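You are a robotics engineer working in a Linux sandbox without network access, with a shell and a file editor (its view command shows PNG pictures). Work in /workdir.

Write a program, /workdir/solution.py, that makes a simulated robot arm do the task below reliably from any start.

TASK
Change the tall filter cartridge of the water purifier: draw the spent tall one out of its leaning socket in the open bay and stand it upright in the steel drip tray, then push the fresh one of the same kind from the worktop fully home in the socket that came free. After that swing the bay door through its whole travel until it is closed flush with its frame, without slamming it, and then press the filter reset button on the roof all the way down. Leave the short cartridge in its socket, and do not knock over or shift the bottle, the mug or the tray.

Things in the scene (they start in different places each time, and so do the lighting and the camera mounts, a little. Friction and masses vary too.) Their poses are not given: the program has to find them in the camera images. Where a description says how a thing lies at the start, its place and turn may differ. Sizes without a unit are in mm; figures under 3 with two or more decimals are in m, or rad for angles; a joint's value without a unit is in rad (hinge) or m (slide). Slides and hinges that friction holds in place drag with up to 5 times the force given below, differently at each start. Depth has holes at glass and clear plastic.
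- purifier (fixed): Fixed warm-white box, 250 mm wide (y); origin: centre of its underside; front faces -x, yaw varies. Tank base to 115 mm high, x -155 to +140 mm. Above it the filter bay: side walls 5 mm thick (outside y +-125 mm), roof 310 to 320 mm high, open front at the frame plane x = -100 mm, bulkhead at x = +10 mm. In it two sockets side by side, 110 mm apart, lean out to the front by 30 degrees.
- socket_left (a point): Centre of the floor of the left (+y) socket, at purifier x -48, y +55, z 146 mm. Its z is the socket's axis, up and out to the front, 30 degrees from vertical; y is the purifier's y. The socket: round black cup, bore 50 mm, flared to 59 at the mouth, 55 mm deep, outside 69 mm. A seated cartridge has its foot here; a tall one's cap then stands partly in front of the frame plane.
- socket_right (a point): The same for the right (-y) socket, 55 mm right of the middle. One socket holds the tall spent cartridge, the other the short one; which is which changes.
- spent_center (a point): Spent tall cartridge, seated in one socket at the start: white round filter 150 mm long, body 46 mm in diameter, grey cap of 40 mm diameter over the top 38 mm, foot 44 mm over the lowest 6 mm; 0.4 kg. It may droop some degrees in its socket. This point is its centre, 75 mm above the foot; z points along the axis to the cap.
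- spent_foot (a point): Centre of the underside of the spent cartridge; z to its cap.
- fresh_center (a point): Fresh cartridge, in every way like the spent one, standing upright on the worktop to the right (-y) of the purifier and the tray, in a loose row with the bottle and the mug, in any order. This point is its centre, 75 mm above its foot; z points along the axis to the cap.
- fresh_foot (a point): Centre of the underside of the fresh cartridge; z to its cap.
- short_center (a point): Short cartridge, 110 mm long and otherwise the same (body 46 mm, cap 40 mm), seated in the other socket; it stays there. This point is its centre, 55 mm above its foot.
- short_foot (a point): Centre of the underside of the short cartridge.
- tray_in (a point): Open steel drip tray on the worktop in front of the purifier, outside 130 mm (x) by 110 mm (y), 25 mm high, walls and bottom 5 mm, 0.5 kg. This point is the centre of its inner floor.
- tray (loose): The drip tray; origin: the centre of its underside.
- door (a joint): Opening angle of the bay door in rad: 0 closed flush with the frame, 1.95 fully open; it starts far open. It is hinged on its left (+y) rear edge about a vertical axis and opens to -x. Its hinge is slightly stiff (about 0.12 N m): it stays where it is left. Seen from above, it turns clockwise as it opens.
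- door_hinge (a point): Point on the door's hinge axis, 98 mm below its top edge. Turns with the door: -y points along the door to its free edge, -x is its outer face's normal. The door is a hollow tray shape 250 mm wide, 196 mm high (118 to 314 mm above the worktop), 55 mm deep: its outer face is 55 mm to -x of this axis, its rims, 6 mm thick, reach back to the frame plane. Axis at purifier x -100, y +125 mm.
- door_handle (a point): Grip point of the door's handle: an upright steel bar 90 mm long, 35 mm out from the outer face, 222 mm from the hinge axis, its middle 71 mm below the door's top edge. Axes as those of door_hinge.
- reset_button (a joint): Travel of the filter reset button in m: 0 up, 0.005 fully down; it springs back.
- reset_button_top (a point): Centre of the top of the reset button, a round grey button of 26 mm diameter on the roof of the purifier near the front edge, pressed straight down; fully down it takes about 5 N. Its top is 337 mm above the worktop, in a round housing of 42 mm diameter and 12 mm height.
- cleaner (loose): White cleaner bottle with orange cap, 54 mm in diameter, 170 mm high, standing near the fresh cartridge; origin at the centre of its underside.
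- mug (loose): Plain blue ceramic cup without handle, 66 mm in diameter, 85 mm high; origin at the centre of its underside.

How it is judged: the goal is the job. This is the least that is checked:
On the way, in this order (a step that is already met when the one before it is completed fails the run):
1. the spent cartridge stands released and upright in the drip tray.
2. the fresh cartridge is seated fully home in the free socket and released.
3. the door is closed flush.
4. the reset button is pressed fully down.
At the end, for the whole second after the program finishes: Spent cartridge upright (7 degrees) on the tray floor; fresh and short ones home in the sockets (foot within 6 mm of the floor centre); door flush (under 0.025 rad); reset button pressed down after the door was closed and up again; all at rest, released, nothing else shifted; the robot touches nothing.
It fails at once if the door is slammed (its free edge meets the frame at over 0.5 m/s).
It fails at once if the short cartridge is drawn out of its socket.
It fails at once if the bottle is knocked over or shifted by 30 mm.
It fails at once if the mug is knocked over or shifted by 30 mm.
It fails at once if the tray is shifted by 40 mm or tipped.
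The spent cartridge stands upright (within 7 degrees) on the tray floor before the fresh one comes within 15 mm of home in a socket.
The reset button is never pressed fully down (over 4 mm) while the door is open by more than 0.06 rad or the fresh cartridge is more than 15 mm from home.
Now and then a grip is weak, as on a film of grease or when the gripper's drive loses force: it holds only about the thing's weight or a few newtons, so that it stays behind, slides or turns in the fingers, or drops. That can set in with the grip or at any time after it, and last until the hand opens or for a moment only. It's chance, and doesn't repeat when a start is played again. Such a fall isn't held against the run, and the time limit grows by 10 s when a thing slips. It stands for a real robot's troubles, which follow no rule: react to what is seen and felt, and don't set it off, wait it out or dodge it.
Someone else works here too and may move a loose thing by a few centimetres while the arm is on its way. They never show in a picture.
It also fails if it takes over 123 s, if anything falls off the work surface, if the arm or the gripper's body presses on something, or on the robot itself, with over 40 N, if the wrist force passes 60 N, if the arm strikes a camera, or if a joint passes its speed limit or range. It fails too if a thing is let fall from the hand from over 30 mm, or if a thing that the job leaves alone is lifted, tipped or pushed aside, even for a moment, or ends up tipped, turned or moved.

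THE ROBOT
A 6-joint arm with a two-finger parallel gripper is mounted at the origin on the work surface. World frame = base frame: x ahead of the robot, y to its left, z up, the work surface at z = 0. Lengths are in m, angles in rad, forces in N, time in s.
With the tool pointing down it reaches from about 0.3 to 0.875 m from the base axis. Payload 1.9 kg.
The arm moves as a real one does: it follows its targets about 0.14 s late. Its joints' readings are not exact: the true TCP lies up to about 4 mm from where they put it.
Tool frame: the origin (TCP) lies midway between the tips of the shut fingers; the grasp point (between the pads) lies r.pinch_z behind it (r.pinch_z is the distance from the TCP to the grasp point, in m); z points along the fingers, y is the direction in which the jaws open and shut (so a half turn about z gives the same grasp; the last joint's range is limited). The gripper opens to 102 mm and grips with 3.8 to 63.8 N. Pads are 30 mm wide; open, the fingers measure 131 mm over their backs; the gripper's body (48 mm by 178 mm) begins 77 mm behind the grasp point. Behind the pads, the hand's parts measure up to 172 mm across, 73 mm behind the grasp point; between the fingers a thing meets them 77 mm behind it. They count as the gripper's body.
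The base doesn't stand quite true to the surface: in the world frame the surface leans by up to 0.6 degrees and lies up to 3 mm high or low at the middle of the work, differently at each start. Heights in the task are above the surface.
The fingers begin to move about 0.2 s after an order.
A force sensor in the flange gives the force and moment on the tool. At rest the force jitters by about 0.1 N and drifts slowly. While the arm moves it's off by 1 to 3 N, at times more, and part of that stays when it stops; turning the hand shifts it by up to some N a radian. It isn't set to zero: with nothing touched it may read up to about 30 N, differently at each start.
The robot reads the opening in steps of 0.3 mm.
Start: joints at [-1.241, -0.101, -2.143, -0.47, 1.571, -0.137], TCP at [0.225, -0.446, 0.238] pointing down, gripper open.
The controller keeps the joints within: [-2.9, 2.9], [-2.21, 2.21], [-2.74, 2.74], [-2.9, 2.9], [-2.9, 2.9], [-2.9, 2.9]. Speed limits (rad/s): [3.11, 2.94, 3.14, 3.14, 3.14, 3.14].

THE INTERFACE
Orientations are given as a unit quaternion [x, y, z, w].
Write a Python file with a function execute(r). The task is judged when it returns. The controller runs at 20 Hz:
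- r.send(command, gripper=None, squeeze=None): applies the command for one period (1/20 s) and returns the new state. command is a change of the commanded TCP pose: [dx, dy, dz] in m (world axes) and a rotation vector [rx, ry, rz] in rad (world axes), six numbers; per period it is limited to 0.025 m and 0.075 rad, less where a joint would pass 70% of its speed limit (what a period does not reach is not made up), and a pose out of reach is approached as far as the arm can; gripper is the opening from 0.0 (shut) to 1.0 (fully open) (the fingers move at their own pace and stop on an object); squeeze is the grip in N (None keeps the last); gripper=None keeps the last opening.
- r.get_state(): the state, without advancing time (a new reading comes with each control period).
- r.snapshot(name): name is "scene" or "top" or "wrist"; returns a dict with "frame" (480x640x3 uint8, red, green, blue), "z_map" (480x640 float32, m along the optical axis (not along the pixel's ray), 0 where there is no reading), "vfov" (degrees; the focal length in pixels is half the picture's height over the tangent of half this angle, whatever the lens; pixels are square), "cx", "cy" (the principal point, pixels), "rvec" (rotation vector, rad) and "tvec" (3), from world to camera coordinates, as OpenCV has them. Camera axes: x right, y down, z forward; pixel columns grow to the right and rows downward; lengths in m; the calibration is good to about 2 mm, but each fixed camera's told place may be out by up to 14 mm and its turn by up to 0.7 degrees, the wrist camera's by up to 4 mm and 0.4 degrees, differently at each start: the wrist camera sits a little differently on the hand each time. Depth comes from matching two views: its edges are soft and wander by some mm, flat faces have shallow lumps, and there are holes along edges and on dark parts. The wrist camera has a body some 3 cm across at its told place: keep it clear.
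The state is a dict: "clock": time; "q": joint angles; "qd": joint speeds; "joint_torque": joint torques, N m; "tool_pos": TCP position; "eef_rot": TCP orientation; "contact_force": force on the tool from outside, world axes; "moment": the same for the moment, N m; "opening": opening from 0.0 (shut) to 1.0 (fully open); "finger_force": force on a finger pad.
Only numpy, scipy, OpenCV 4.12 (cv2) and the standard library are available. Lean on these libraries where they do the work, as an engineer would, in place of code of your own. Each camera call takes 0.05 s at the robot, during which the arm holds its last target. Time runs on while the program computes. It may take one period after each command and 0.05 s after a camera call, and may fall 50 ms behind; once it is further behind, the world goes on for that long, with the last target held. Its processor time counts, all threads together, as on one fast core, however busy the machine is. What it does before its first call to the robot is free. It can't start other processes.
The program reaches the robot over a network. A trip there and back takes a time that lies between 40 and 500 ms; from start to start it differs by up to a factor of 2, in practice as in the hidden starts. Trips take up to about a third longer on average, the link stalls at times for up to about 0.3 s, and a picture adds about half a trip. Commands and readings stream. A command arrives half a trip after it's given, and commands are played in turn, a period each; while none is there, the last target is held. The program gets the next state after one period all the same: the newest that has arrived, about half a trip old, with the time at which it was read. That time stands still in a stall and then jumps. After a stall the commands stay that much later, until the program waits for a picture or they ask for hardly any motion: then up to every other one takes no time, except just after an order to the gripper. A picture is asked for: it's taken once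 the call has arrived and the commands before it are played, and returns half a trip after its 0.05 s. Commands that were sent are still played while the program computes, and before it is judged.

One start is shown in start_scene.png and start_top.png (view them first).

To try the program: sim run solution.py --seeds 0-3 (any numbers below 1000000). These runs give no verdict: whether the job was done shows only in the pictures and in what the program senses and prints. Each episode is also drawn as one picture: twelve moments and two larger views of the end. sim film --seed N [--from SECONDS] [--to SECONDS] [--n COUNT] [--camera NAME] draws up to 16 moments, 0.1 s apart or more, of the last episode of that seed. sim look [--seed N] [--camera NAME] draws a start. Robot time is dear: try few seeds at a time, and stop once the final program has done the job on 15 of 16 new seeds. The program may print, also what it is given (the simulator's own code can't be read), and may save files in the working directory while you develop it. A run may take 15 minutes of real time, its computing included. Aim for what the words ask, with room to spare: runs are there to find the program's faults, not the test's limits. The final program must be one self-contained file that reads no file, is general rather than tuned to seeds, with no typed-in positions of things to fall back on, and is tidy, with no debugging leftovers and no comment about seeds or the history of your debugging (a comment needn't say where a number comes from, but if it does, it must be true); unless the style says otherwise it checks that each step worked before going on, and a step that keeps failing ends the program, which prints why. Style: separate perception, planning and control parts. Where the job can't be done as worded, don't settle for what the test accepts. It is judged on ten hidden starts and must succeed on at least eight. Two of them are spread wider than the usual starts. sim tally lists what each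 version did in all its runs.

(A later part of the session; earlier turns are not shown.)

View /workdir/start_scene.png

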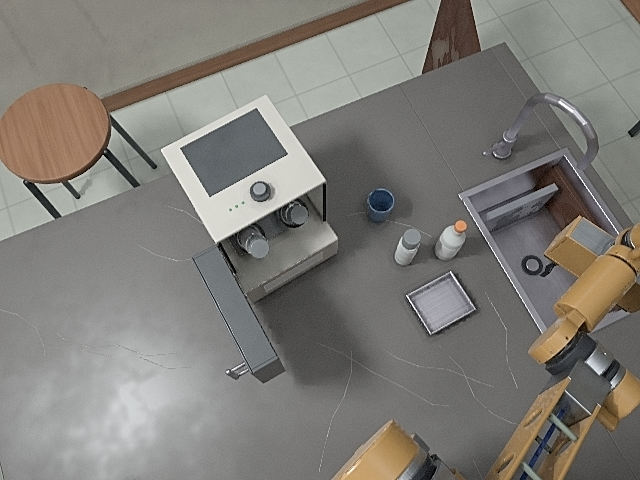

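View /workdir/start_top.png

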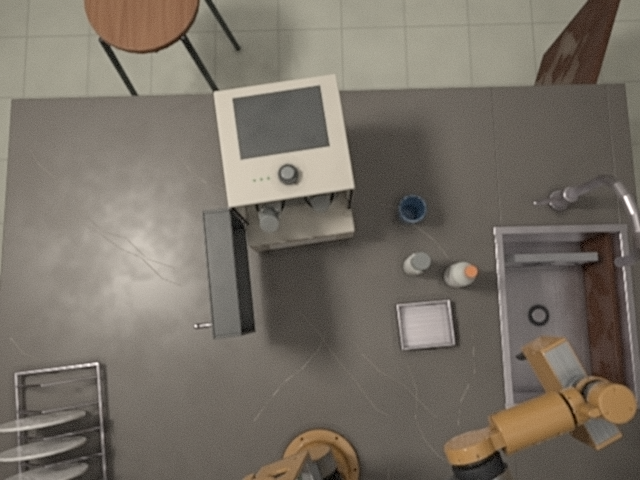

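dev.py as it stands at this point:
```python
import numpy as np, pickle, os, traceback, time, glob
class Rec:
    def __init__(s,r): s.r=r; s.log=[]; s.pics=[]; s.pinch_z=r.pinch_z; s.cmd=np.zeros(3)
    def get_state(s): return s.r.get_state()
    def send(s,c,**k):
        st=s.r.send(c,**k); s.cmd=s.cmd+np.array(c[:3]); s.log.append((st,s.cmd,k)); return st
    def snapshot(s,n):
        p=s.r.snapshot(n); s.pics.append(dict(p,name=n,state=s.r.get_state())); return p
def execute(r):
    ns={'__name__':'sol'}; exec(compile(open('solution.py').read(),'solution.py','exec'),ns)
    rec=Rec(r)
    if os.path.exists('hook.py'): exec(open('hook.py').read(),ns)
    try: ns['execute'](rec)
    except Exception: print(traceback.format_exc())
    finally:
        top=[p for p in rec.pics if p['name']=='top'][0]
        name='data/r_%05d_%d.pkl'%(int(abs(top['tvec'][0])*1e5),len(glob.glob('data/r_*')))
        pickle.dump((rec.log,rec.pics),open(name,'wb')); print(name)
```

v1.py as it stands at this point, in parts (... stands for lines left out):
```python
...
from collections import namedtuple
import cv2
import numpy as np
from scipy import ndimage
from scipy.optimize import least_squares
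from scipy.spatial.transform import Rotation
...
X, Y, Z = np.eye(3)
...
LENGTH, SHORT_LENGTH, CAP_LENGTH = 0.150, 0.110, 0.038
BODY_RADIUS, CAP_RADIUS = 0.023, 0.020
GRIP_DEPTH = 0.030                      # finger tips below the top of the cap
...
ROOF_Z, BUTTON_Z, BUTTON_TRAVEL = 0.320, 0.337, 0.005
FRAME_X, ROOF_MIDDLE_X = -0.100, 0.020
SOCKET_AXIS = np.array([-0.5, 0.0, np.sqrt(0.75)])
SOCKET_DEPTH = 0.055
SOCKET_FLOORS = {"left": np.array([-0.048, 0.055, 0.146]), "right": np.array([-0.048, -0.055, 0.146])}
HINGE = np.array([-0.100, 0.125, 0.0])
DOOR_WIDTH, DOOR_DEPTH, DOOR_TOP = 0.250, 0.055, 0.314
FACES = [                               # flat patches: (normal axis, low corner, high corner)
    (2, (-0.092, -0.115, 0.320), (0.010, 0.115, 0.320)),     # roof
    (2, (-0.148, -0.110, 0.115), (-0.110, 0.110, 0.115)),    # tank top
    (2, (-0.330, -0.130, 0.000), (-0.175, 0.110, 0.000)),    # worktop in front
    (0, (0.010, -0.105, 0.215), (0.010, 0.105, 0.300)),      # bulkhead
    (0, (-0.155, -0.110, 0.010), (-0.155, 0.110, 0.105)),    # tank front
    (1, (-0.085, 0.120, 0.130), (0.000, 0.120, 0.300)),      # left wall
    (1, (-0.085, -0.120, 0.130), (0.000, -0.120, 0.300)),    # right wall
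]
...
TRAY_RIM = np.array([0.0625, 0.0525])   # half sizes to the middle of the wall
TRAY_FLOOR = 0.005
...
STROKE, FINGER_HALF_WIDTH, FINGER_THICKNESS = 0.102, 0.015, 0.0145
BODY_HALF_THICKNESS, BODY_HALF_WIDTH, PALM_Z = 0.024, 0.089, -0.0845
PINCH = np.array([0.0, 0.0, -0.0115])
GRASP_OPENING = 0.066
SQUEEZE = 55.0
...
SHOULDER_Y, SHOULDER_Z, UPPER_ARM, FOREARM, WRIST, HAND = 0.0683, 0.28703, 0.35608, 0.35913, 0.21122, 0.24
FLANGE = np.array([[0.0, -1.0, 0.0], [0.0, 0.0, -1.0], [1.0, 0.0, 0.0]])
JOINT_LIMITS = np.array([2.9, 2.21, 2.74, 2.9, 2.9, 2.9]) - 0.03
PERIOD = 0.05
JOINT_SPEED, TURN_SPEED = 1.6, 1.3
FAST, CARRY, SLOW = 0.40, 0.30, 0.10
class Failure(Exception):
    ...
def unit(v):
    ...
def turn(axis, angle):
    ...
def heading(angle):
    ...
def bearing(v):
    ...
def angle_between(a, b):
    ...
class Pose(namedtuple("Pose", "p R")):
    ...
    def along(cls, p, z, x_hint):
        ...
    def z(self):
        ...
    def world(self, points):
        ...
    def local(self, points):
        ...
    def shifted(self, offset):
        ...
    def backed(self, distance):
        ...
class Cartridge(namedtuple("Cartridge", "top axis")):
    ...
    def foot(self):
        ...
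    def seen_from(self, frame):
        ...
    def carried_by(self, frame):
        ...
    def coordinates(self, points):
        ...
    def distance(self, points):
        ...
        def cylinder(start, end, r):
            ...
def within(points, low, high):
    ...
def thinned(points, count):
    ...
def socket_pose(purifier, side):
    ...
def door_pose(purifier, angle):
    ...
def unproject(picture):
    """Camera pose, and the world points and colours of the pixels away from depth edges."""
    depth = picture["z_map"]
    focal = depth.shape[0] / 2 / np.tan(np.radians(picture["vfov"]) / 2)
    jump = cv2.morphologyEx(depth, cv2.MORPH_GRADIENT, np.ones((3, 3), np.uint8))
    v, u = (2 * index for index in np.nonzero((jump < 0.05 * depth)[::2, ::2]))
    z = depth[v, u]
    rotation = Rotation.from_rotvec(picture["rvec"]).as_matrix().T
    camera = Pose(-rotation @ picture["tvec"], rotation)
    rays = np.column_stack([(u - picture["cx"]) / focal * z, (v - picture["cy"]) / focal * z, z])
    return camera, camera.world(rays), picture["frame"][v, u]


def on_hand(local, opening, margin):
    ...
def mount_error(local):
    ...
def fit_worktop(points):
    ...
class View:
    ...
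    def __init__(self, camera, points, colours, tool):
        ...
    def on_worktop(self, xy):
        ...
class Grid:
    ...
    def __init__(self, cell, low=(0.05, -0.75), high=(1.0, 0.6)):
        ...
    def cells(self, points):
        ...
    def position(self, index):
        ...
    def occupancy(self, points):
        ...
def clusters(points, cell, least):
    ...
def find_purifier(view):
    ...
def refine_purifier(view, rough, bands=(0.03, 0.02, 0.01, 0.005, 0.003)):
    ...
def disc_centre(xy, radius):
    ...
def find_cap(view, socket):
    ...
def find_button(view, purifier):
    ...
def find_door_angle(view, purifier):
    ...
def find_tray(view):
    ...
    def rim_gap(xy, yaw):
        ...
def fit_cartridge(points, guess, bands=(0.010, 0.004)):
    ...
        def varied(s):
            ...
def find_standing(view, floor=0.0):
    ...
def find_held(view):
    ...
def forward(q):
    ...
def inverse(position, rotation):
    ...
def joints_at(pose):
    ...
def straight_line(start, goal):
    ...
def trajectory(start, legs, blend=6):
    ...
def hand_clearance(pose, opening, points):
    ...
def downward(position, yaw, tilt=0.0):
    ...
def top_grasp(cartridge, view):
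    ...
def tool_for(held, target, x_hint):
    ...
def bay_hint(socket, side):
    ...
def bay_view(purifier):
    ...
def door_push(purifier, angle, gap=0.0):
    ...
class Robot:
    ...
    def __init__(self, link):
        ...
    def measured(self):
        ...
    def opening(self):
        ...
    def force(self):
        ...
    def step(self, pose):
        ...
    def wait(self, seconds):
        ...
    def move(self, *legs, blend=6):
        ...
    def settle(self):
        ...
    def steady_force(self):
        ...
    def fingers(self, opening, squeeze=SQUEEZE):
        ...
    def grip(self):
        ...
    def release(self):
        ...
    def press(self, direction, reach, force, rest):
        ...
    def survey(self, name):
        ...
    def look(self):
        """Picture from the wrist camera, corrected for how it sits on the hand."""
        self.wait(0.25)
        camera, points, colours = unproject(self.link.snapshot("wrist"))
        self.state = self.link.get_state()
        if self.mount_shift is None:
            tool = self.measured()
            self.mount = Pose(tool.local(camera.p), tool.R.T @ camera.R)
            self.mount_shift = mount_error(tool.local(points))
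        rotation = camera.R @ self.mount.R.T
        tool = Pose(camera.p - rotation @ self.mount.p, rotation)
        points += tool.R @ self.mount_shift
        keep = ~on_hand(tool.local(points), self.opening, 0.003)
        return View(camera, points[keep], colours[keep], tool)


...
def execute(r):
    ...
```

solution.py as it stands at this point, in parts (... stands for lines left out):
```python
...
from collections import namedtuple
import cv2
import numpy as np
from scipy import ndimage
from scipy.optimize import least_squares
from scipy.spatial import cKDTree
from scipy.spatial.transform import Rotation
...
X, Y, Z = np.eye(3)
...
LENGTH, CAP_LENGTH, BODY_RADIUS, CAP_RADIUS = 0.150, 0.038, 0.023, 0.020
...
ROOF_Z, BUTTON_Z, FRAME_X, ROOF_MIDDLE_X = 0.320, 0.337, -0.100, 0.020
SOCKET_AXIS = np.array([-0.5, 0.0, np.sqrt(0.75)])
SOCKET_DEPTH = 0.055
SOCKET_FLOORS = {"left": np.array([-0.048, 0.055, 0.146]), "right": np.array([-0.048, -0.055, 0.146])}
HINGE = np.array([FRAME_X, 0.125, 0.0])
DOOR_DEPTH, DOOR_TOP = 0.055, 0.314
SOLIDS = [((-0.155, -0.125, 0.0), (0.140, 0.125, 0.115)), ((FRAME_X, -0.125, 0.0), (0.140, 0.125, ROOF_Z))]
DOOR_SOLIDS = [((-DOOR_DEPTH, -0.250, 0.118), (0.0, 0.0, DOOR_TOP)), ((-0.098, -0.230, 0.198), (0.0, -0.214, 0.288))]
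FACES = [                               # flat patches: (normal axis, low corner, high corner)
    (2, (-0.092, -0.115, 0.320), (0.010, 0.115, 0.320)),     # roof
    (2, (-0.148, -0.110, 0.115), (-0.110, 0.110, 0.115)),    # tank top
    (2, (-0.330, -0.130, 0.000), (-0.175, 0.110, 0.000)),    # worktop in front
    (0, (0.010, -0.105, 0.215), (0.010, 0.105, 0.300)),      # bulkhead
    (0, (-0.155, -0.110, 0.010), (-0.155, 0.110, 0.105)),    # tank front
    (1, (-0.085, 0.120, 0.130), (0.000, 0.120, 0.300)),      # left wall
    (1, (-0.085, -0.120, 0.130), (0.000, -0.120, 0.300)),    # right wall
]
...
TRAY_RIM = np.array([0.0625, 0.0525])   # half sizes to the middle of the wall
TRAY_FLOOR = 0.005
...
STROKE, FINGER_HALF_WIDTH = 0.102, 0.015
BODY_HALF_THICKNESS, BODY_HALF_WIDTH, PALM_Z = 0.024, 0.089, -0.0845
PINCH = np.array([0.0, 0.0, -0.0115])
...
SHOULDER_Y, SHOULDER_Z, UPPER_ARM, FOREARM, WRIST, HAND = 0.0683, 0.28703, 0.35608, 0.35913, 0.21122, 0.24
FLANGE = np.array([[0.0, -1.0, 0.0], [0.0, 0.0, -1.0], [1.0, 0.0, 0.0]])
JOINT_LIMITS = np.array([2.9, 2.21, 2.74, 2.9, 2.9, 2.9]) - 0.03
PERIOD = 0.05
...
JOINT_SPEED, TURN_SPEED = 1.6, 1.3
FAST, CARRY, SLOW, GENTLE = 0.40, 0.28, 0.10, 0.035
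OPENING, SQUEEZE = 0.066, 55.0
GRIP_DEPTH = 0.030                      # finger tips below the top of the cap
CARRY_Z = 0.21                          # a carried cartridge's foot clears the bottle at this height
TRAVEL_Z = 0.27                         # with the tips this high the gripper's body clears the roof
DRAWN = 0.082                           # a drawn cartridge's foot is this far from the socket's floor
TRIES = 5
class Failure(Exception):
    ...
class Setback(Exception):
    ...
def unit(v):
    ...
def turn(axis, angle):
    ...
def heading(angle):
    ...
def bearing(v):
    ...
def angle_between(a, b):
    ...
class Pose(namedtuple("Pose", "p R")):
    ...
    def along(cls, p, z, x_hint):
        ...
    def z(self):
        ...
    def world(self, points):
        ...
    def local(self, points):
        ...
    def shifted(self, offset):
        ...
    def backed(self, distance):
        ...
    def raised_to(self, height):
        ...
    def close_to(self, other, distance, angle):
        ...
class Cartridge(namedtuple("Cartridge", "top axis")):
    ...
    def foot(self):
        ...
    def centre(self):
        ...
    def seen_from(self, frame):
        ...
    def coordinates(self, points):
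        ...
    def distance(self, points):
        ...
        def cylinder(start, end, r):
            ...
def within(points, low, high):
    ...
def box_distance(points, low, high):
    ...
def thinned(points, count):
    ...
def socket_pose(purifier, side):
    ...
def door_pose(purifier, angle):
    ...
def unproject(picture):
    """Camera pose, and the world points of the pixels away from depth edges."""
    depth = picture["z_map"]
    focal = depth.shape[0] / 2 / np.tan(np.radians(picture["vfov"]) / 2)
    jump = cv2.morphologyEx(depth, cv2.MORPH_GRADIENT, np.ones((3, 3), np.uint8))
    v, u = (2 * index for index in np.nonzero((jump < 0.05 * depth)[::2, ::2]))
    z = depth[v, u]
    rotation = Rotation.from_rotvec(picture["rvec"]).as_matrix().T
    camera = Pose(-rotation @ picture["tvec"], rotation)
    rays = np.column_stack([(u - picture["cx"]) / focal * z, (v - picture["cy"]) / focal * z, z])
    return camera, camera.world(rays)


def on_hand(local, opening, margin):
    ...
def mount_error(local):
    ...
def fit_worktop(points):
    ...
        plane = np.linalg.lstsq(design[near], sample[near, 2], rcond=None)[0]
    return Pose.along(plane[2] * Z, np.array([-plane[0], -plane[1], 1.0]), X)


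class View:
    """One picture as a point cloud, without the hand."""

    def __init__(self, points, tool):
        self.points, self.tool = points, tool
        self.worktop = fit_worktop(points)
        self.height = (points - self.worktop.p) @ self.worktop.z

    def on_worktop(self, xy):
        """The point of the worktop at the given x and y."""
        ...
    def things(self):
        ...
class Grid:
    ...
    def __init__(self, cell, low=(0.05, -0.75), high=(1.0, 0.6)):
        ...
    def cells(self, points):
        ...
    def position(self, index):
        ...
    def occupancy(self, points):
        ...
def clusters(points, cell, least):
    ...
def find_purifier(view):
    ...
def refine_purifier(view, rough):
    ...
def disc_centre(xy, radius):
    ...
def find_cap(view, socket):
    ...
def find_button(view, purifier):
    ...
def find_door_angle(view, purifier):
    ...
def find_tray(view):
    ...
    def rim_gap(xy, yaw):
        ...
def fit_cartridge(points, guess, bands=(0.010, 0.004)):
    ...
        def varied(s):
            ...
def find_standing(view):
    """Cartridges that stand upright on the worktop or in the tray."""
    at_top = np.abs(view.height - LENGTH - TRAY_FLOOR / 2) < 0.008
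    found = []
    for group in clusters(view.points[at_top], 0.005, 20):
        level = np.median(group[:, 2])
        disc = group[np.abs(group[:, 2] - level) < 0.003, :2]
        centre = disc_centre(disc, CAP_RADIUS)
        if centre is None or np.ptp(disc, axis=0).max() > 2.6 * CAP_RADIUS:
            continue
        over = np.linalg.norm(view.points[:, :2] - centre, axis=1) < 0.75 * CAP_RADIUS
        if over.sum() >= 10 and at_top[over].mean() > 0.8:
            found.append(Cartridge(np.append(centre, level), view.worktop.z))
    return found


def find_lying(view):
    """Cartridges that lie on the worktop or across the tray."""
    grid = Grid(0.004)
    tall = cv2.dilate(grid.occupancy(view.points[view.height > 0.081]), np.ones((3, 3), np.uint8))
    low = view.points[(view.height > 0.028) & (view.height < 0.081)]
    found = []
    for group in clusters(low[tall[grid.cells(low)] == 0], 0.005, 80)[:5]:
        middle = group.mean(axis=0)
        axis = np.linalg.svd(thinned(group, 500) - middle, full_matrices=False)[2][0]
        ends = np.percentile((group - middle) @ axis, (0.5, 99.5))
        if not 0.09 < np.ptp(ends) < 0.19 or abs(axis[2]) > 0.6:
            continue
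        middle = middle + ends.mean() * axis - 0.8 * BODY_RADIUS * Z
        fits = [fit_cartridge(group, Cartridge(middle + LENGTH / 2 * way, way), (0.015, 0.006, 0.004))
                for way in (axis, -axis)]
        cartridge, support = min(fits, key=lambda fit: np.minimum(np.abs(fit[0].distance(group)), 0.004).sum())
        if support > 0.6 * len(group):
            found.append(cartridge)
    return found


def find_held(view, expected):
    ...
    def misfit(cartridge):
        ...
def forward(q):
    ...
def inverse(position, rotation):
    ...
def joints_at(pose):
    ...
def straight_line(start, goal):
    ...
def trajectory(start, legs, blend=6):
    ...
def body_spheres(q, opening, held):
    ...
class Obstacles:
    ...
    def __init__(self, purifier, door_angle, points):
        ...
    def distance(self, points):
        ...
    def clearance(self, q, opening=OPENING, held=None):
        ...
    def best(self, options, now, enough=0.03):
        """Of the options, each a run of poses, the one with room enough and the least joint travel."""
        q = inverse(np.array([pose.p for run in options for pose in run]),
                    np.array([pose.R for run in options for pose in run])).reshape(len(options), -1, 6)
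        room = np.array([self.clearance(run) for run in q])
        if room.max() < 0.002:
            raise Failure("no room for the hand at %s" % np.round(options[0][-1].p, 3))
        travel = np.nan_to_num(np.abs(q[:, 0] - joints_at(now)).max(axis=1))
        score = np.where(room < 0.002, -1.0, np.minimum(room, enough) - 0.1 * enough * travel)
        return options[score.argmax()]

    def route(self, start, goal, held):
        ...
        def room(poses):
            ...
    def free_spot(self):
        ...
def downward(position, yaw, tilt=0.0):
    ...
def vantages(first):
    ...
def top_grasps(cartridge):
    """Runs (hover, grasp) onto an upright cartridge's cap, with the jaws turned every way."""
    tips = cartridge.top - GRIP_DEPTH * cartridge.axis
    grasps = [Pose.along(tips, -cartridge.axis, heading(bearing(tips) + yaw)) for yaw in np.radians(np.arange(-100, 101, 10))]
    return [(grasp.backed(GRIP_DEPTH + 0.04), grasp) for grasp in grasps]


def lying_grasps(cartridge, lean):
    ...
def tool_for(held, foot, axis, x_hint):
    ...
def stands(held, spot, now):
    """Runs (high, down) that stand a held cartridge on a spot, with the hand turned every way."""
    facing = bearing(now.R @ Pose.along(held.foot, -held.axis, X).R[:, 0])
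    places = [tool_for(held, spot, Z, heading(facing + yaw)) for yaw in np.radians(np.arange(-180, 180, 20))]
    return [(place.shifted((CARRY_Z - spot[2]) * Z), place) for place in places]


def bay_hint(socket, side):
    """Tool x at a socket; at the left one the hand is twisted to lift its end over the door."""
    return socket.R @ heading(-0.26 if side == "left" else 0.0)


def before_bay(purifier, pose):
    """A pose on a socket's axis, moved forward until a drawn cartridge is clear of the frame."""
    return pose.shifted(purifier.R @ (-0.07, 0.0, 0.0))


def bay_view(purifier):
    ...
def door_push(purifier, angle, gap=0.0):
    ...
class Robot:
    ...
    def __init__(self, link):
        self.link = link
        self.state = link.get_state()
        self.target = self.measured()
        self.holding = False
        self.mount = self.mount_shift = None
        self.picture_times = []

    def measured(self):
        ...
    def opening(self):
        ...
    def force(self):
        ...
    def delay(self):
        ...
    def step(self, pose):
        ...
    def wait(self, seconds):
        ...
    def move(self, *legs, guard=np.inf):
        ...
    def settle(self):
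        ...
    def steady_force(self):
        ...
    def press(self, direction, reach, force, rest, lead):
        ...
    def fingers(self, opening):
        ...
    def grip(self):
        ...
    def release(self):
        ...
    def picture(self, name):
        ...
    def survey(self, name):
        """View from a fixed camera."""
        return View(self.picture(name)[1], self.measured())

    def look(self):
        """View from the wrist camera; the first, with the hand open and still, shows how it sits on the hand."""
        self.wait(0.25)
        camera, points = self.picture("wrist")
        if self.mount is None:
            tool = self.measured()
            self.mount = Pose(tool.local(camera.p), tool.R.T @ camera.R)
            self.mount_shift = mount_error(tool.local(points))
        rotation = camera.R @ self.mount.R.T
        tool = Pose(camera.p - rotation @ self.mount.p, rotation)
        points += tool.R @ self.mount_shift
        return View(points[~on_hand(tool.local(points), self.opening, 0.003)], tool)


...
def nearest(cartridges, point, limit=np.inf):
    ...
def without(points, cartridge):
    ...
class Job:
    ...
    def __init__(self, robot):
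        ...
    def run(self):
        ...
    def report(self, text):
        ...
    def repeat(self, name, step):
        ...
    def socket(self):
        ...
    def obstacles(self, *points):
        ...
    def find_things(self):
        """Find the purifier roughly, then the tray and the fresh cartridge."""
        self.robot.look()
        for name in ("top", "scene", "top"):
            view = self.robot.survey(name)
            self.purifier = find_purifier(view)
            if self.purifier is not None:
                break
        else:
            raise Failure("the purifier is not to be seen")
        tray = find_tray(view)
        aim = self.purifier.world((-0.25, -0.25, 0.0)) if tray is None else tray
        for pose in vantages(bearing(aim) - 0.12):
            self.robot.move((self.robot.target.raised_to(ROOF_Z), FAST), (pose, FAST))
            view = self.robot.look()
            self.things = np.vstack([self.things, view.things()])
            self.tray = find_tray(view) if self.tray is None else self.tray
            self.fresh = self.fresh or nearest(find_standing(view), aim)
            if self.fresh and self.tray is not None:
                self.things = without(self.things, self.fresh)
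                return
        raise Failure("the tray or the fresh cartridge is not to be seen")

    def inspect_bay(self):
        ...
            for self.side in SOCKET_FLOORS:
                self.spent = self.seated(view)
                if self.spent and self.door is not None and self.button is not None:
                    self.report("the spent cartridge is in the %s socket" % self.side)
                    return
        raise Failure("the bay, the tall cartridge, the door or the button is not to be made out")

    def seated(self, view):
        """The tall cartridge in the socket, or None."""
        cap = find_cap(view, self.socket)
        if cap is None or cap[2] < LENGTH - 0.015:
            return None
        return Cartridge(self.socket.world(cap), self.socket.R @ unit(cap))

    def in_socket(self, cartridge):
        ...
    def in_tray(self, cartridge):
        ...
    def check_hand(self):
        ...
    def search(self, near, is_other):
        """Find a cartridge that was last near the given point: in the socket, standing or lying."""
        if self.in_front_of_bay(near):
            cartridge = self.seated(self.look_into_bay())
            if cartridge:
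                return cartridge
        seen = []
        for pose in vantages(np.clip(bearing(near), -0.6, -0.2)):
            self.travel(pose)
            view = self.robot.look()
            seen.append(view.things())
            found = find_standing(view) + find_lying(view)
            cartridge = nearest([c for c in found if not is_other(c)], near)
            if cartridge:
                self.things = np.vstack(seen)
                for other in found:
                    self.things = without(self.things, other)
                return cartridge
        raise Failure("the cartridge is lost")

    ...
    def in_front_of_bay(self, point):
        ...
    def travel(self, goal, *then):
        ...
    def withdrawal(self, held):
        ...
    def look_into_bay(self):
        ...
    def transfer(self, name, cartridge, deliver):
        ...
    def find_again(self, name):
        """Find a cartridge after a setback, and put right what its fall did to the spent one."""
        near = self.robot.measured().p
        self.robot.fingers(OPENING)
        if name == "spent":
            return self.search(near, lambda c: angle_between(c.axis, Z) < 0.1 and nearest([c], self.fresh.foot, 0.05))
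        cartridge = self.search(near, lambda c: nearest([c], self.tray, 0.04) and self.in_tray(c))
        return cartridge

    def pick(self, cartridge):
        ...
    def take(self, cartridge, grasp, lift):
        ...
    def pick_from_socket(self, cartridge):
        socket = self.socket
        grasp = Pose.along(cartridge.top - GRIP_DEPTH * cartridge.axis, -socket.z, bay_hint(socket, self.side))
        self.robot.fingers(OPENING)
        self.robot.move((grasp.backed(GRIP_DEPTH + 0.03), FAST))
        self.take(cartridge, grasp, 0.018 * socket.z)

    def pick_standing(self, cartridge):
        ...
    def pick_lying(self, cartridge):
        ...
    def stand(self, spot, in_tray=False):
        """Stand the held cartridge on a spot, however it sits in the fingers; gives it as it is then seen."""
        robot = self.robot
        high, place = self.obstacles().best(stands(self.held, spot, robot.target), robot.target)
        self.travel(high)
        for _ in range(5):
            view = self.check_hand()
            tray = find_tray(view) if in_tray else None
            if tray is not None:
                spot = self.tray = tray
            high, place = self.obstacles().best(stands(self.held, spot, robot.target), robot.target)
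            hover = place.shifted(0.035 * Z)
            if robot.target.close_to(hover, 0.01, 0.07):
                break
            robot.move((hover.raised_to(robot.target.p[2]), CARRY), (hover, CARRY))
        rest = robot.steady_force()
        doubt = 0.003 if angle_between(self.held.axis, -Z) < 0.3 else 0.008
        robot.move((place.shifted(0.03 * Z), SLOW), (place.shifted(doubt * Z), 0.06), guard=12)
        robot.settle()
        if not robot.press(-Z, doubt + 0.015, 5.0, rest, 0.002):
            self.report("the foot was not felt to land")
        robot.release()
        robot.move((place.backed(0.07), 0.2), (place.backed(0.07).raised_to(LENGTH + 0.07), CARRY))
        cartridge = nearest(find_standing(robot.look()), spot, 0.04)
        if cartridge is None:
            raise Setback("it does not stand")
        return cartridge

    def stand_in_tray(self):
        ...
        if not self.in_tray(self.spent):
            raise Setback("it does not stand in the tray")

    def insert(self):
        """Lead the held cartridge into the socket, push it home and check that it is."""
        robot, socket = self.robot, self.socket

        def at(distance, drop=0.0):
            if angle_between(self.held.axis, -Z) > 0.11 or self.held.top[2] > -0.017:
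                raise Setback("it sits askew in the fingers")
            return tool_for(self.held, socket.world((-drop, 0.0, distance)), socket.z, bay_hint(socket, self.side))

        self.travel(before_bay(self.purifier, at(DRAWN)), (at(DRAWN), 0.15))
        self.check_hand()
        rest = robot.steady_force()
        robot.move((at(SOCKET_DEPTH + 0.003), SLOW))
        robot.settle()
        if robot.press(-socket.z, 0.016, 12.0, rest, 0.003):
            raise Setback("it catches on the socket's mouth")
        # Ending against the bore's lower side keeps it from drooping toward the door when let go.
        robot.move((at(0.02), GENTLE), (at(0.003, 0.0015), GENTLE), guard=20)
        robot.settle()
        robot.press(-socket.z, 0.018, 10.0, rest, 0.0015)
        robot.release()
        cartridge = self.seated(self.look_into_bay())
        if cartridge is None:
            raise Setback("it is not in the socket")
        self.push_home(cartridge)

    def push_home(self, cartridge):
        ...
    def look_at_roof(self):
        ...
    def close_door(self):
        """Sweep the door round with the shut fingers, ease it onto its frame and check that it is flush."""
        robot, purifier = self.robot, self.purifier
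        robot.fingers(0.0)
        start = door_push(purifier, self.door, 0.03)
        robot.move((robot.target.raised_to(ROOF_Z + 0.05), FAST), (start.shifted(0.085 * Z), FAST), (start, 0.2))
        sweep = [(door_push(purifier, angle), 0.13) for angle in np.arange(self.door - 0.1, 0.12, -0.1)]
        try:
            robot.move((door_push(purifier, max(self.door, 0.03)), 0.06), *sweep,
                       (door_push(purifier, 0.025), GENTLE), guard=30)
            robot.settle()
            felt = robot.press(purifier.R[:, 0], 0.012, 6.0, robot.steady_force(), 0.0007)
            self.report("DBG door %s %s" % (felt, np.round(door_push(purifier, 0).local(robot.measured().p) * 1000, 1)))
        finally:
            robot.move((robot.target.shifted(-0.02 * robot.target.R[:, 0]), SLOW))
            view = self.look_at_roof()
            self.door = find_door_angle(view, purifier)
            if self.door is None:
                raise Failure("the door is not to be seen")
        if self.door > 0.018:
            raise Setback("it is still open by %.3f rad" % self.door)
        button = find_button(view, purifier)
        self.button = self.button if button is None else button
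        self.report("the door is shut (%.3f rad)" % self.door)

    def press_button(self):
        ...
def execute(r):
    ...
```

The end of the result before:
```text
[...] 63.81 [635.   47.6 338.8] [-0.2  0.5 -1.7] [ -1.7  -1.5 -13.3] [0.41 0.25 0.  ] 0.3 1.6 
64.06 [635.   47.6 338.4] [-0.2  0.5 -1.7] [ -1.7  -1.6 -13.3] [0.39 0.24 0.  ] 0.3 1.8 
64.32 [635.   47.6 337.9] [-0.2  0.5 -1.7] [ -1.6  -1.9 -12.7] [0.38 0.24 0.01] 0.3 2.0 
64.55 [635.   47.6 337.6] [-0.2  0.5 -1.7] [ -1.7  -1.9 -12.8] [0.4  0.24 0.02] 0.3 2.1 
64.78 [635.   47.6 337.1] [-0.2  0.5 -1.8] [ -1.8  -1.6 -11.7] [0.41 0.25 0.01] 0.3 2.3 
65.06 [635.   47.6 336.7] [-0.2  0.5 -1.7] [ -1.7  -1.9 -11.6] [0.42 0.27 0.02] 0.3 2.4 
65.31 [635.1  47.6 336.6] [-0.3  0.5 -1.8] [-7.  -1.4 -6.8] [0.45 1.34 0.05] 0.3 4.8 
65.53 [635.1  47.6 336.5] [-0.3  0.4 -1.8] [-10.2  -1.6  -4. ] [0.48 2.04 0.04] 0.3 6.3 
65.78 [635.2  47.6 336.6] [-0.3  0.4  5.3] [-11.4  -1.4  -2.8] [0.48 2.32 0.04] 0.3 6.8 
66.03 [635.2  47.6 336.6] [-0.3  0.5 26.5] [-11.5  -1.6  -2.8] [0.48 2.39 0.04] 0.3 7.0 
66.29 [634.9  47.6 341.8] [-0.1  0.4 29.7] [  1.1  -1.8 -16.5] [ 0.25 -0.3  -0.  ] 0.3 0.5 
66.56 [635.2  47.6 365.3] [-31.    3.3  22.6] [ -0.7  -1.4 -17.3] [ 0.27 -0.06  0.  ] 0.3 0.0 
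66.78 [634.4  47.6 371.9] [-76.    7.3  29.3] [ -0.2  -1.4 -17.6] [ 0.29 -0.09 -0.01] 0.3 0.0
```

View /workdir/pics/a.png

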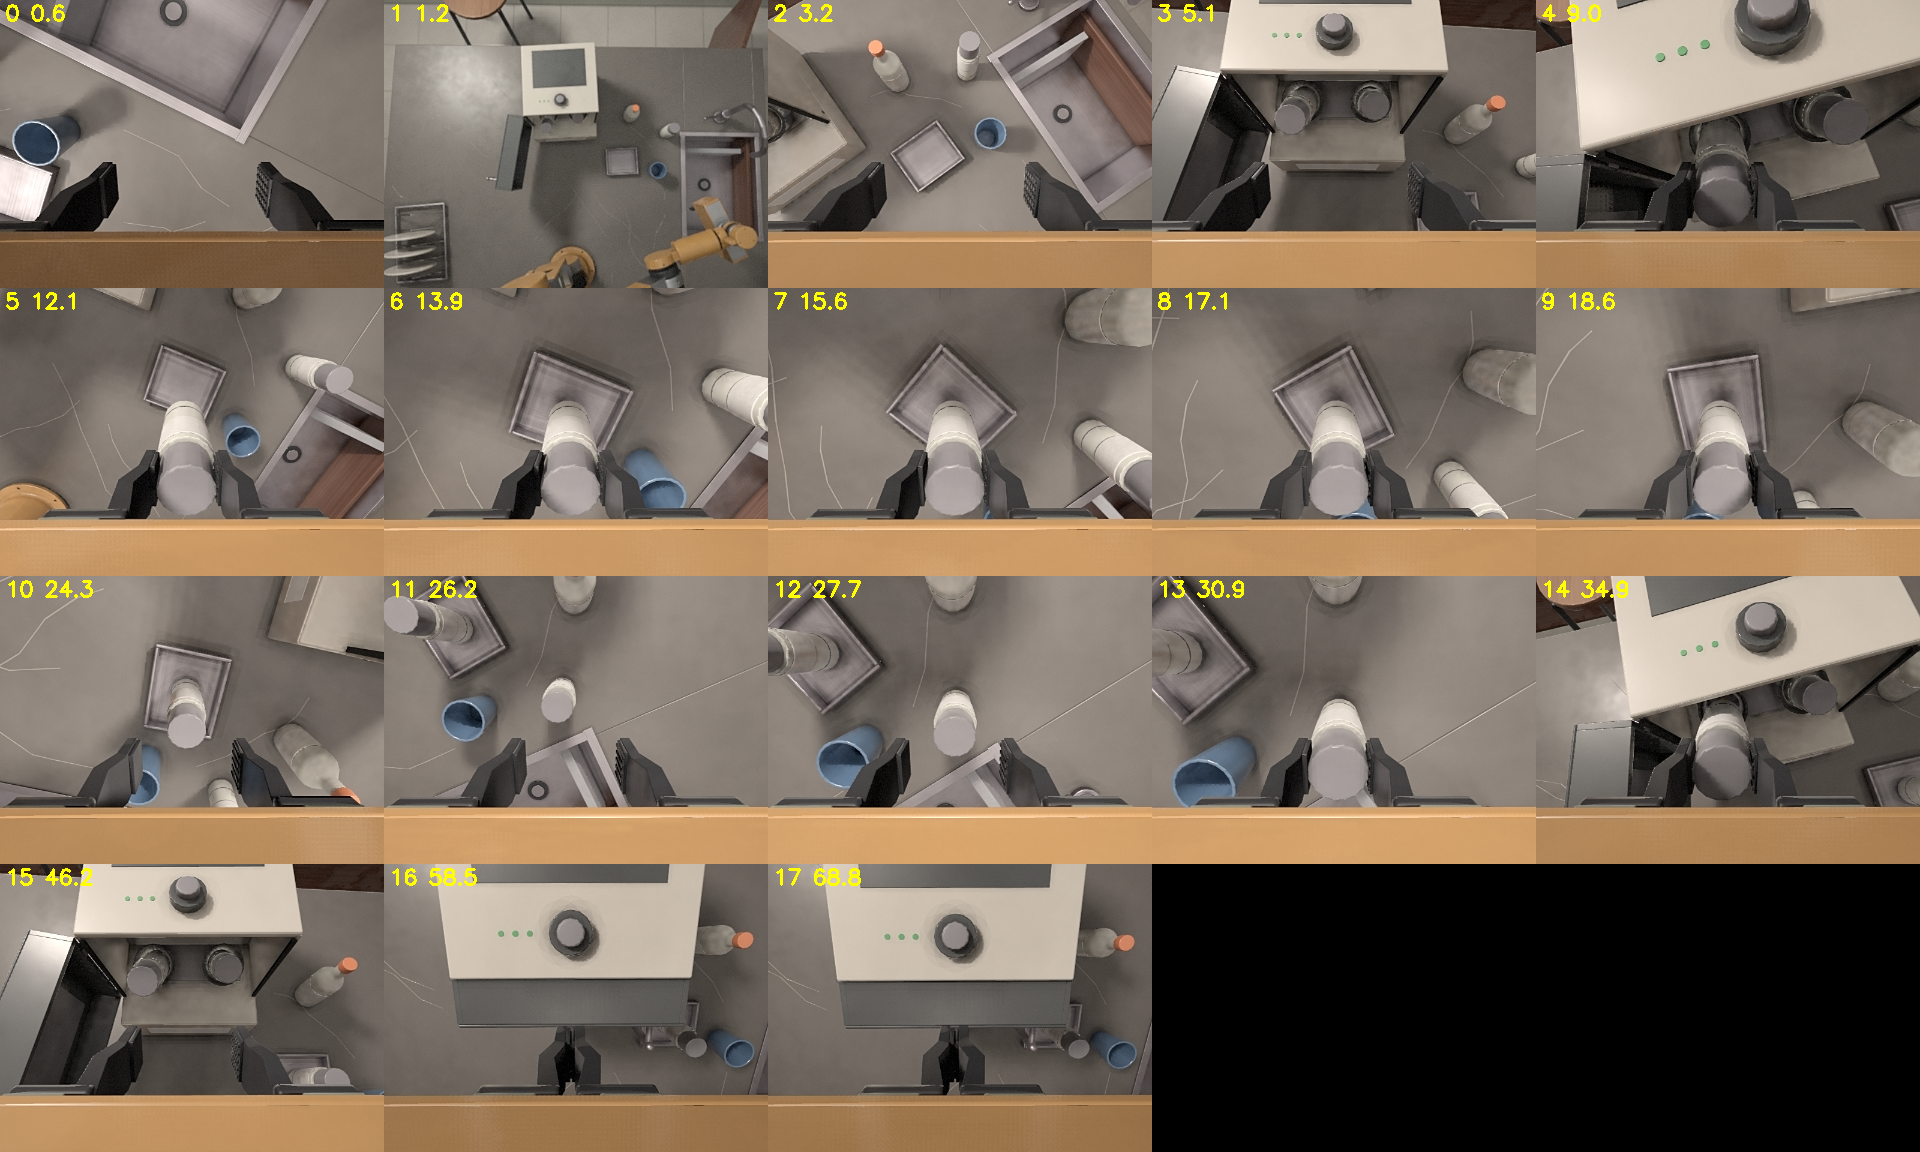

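```bash
cd /workdir; cat > ed.py <<'E'
class Ed:
    def __init__(s): s.s=open('solution.py').read()
    def __call__(s,a,b):
        assert s.s.count(a)==1,(s.s.count(a),a); s.s=s.s.replace(a,b)
    def span(s,a,b,new):
        i=s.s.index(a); j=s.s.index(b,i); s.s=s.s[:i]+new+s.s[j:]
    def save(s): open('solution.py','w').write(s.s)
E
python3 - <<'E'
from ed import Ed
e=Ed()
e('''        travel = np.nan_to_num(np.abs(q[:, 0] - joints_at(now)).max(axis=1))
        score = np.where(room < 0.002, -1.0, np.minimum(room, enough) - 0.1 * enough * travel)
''','''        swing = Rotation.from_matrix([now.R.T @ run[0].R for run in options]).magnitude()
        spin = np.nan_to_num(np.abs(q[:, 0, 5] - joints_at(now)[5]))
        score = np.where(room < 0.002, -1.0, np.minimum(room, enough) - 0.1 * enough * (swing + 0.4 * spin))
''')
e("room enough and the least joint travel","room enough and the least turning")
e.span('def bay_hint','def before_bay','''def bay_hint(socket, side, droop=0.0):
    """Tool x at a socket. At the left one the hand is twisted to lift its end over the door;
    a drooping cap brings it nearer to the door and leaves more room under the roof to twist in."""
    return socket.R @ heading(-0.26 - 10.0 * np.clip(droop, 0.0, 0.014) if side == "left" else 0.0)


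''')
e('''        grasp = Pose.along(cartridge.top - GRIP_DEPTH * cartridge.axis, -socket.z, bay_hint(socket, self.side))
''','''        tips = cartridge.top - GRIP_DEPTH * cartridge.axis
        grasp = Pose.along(tips, -socket.z, bay_hint(socket, self.side, -socket.local(tips)[0]))
''')
e("def at(distance, drop=0.0):","def at(distance):")
e("socket.world((-drop, 0.0, distance))","socket.world(distance * Z)")
e('''        # Ending against the bore's lower side keeps it from drooping toward the door when let go.
        robot.move((at(0.02), GENTLE), (at(0.003, 0.0015), GENTLE), guard=20)''','''        robot.move((at(0.003), GENTLE), guard=20)''')
e("robot.press(-socket.z, 0.016, 12.0, rest, 0.003)","robot.press(-socket.z, 0.015, 12.0, rest, 0.0035)")
e("(door_push(purifier, 0.025), GENTLE)","(door_push(purifier, 0.028), GENTLE)")
# colours
e("and the world points of the pixels","and the world points and colours of the pixels")
e("    return camera, camera.world(rays)",'''    return camera, camera.world(rays), picture["frame"][v, u]''')
e('''    def __init__(self, points, tool):
        self.points, self.tool = points, tool''','''    def __init__(self, points, colours, tool):
        self.points, self.colours, self.tool = points, colours, tool''')
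e("View(self.picture(name)[1], self.measured())","View(*self.picture(name)[1:], self.measured())")
e('camera, points = self.picture','camera, points, colours = self.picture')
e('''        return View(points[~on_hand(tool.local(points), self.opening, 0.003)], tool)''','''        keep = ~on_hand(tool.local(points), self.opening, 0.003)
        return View(points[keep], colours[keep], tool)''')
e.span("    tall = cv2.dilate(grid.occupancy(view.points[view.height > 0.081])","    found = []",'''    blue = view.colours[:, 2] > 1.35 * view.colours[:, 0] + 8
    other = (view.height > 0.105) | (blue & (view.height > 0.028))
    tall = cv2.dilate(grid.occupancy(view.points[other]), np.ones((3, 3), np.uint8))
    low = view.points[view.height > 0.028]
''')
e('"""Cartridges that lie on the worktop or across the tray."""','"""Cartridges that lie on the worktop or across the tray: low things of their shape, other than the blue mug."""')
e('''        cartridge = self.search(near, lambda c: nearest([c], self.tray, 0.04) and self.in_tray(c))
        return cartridge
''','''        cartridge = self.search(near, self.in_tray)
        if not self.in_socket(cartridge) and not self.spent_stands():
            self.transfer("spent", self.search(self.tray, lambda c: False), self.stand_in_tray)
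            cartridge = self.search(near, self.in_tray)
        return cartridge

    def spent_stands(self):
        """Whether the spent cartridge stands in the tray, by the last view or else by a new one."""
        if not any(map(self.in_tray, find_standing(self.robot.last_view))):
            self.travel(downward(self.tray + TRAVEL_Z * Z, bearing(self.tray)))
            self.robot.look()
        return any(map(self.in_tray, find_standing(self.robot.last_view)))
''')
e("        return View(points[keep], colours[keep], tool)","        self.last_view = View(points[keep], colours[keep], tool)\n        return self.last_view")
e("self.mount = self.mount_shift = None","self.mount = self.mount_shift = self.last_view = None")
e("            seen.append(view.things())\n","            seen.append(view.things())\n            self.track_tray(view)\n")
e('''            tray = find_tray(view) if in_tray else None
            if tray is not None:
                spot = self.tray = tray
''','''            if in_tray:
                spot = self.track_tray(view)
''')
e('''    def seated(self, view):''','''    def track_tray(self, view):
        """The tray's place, brought up to date if the view shows it."""
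        tray = find_tray(view)
        if tray is not None and (self.tray is None or np.linalg.norm(tray - self.tray) < 0.08):
            self.tray = tray
        return self.tray

    def seated(self, view):''')
e("            self.tray = find_tray(view) if self.tray is None else self.tray\n","            self.track_tray(view)\n")
e.save()
E
sim run dev.py --seeds 4-11 | grep -v drawn
```

```text
seed 4: ran (54.57 s, 0.47 s of it while the program computed)
  peaks (forces smoothed over 0.04 s; joint_speed as a share of its limit): {'wrist_N': 25.25, 'joint_speed': 0.5}
  printed:
      4.8 s  the spent cartridge is in the right socket
      8.5 s  DBG held [ -7.3  -0.5 -27.7] [-7.  -0.6]
     11.3 s  DBG held [ -7.5  -0.7 -27.7] [-7.4 -0.7]
     12.9 s  DBG held [ -7.4  -0.6 -27.8] [-7.4 -0.5]
     17.5 s  the spent cartridge is in place
     23.4 s  DBG held [ -2.5  -0.6 -29.4] [-0.5 -0. ]
     27.0 s  DBG held [ -2.4  -0.4 -29.5] [ 0.  -0.1]
     36.4 s  DBG cap [-14.1   0.6 152.1]
     36.4 s  the fresh cartridge is in place
     44.6 s  DBG door True [-2.5 -1.3 -0.2]
     46.6 s  the door is shut (0.004 rad)
     53.1 s  the button was pressed to its stop, 2.0 mm below its seen top
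     53.1 s  done
    data/r_01331_5.pkl
seed 5: ran (56.65 s, 0.44 s of it while the program computed)
  peaks (forces smoothed over 0.04 s; joint_speed as a share of its limit): {'wrist_N': 25.4, 'joint_speed': 0.5}
  printed:
      4.9 s  the spent cartridge is in the left socket
      8.6 s  DBG held [ -3.6   0.2 -28.4] [-3.3  1. ]
     11.7 s  DBG held [ -3.4   0.4 -28.4] [-3.   1.2]
     13.4 s  DBG held [ -3.6   0.3 -28.4] [-3.1  1.2]
     18.1 s  the spent cartridge is in place
     24.1 s  DBG held [ -1.8   0.2 -29.3] [-0.1  0.2]
     28.1 s  DBG held [ -1.7  -0.1 -29.3] [0.4 0. ]
     37.8 s  DBG cap [-15.4  -0.8 152.5]
     37.8 s  the fresh cartridge is in place
     45.0 s  DBG door True [-3.2 -1.6 -0.3]
     47.1 s  the door is shut (0.004 rad)
     55.1 s  the button was pressed to its stop, 4.1 mm below its seen top
     55.1 s  done
    data/r_02885_6.pkl
seed 6: ran (59.07 s, 0.35 s of it while the program computed)
  peaks (forces smoothed over 0.04 s; joint_speed as a share of its limit): {'wrist_N': 24.7, 'joint_speed': 0.51}
  printed:
      4.6 s  the spent cartridge is in the left socket
      8.2 s  DBG held [ -2.4  -0.4 -29.3] [-2.3  0.8]
     11.2 s  DBG held [ -2.4  -0.2 -29.2] [-2.1  0.7]
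     12.8 s  DBG held [ -2.3  -0.5 -29.2] [-2.   0.8]
     17.4 s  the spent cartridge is in place
     23.4 s  DBG held [ -2.4  -0.7 -29.5] [ 0.1 -0.2]
     27.0 s  DBG held [ -2.3  -0.4 -29.4] [ 0.5 -0.1]
     36.4 s  DBG cap [-11.5  -1.9 151.5]
     36.4 s  the fresh cartridge is in place
     46.6 s  DBG door True [ 1.9 -0.8 -0.6]
     48.7 s  the door is shut (-0.008 rad)
     57.6 s  the button was pressed to its stop, 6.9 mm below its seen top
     57.6 s  done
    data/r_04983_8.pkl
seed 7: ran (60.81 s, 0.34 s of it while the program computed)
  peaks (forces smoothed over 0.04 s; joint_speed as a share of its limit): {'wrist_N': 19.34, 'joint_speed': 0.5}
  printed:
      4.8 s  the spent cartridge is in the right socket
      8.5 s  DBG held [ -2.7  -0.6 -30.1] [-1.3 -0.5]
     11.4 s  DBG held [ -2.5  -0.3 -30.1] [-0.8 -0.2]
     13.2 s  DBG held [ -2.5  -0.7 -30.1] [-0.8 -0.6]
     17.8 s  the spent cartridge is in place
     23.9 s  DBG held [ -1.3  -0.2 -30. ] [0.  0.5]
     27.8 s  DBG held [ -1.3  -0.  -29.9] [0.3 0.8]
     37.5 s  DBG cap [ -6.1   1.1 150.4]
     37.5 s  the fresh cartridge is in place
     49.0 s  DBG door True [ 1.7 -1.9 -0.4]
     51.2 s  the door is shut (-0.006 rad)
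     59.3 s  the button was pressed to its stop, 4.0 mm below its seen top
     59.3 s  done
    data/r_02159_7.pkl
seed 8: ran (58.97 s, 0.47 s of it while the program computed)
  peaks (forces smoothed over 0.04 s; joint_speed as a share of its limit): {'wrist_N': 21.82, 'joint_speed': 0.51}; upsets: ['fresh was moved 16 mm at 20.3 s']
  printed:
      4.9 s  the spent cartridge is in the right socket
      8.5 s  DBG held [ -2.9  -0.4 -29.3] [-1.9 -0.3]
     11.0 s  DBG held [ -2.6  -0.5 -29.3] [-1.3 -0.3]
     12.7 s  DBG held [ -2.6  -0.5 -29.4] [-1.4 -0.4]
     17.3 s  the spent cartridge is in place
     24.7 s  DBG held [ -1.8  -0.  -29.7] [-0.3  0.4]
     28.5 s  DBG held [ -1.6   0.2 -29.8] [0.1 0.5]
     37.7 s  DBG cap [-13.2   1.  151.7]
     37.7 s  the fresh cartridge is in place
     47.4 s  DBG door True [ 0.6 -1.7 -0.1]
     49.4 s  the door is shut (0.000 rad)
     57.5 s  the button was pressed to its stop, 5.0 mm below its seen top
     57.5 s  done
    data/r_03868_9.pkl
seed 9: ran (57.44 s, 0.5 s of it while the program computed)
  peaks (forces smoothed over 0.04 s; joint_speed as a share of its limit): {'wrist_N': 19.24, 'joint_speed': 0.51}; upsets: ['fresh was moved 22 mm at 19.0 s']
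  printed:
      4.4 s  the spent cartridge is in the right socket
      8.0 s  DBG held [ -5.4   0.  -28.1] [-2.7  0.4]
     10.5 s  DBG held [ -5.3  -0.4 -28.1] [-2.5 -0.2]
     12.1 s  DBG held [ -5.2  -0.7 -28.1] [-2.4 -0.6]
     16.6 s  the spent cartridge is in place
     23.3 s  DBG held [ -1.8  -0.3 -29.1] [0.1 0.1]
     26.6 s  DBG held [ -1.9  -0.4 -29.1] [0.2 0.1]
     36.0 s  DBG cap [-13.2   3.  151.9]
     36.0 s  the fresh cartridge is in place
     45.7 s  DBG door True [-0.2 -0.3 -0.9]
     47.7 s  the door is shut (-0.008 rad)
     56.0 s  the button was pressed to its stop, 6.1 mm below its seen top
     56.0 s  done
    data/r_01157_10.pkl
seed 10: ran (58.92 s, 0.44 s of it while the program computed)
  peaks (forces smoothed over 0.04 s; joint_speed as a share of its limit): {'wrist_N': 23.46, 'joint_speed': 0.5}
  printed:
      4.7 s  the spent cartridge is in the right socket
      8.3 s  DBG held [ -6.6  -0.3 -10.2] [-7.5 -0.1]
      8.7 s  the grip is weak or empty
     11.8 s  DBG held [ -5.8  -0.3 -28.8] [-6.7  0.1]
     14.4 s  DBG held [ -5.5  -0.7 -28.8] [-6.8 -0.4]
     16.1 s  DBG held [ -5.6  -0.5 -28.9] [-6.9 -0.2]
     20.7 s  the spent cartridge is in place
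     26.7 s  DBG held [ -2.4  -0.4 -29.1] [-0.1 -0.1]
     30.1 s  DBG held [ -2.4  -0.4 -29.1] [ 0.1 -0.1]
     39.8 s  DBG cap [-12.3   1.8 151.7]
     39.8 s  the fresh cartridge is in place
     48.6 s  DBG door True [-0.9 -0.7 -0.9]
     50.6 s  the door is shut (-0.004 rad)
     57.4 s  the button was pressed to its stop, 2.2 mm below its seen top
     57.4 s  done
    data/r_02892_12.pkl
seed 11: ran (63.27 s, 0.47 s of it while the program computed)
  peaks (forces smoothed over 0.04 s; joint_speed as a share of its limit): {'wrist_N': 23.58, 'joint_speed': 0.5}
  printed:
      5.4 s  the spent cartridge is in the right socket
      9.4 s  DBG held [ -3.3  -0.3 -28.5] [-2.   0.1]
     12.8 s  DBG held [ -3.1  -0.5 -28.5] [-1.6 -0.1]
     14.6 s  DBG held [ -3.2  -0.1 -28.5] [-1.6  0. ]
     20.1 s  the spent cartridge is in place
     26.8 s  DBG held [ -1.9  -0.4 -29.4] [-0.2  0.5]
     30.7 s  DBG held [ -1.8  -0.3 -29.5] [0.1 0.4]
     41.5 s  DBG cap [-13.1   1.2 151.9]
     41.5 s  the fresh cartridge is in place
     51.1 s  DBG door True [-1.  -1.8 -0.2]
     53.4 s  the door is shut (0.000 rad)
     61.7 s  the button was pressed to its stop, 3.5 mm below its seen top
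     61.7 s  done
    data/r_00216_11.pkl
8 run
```

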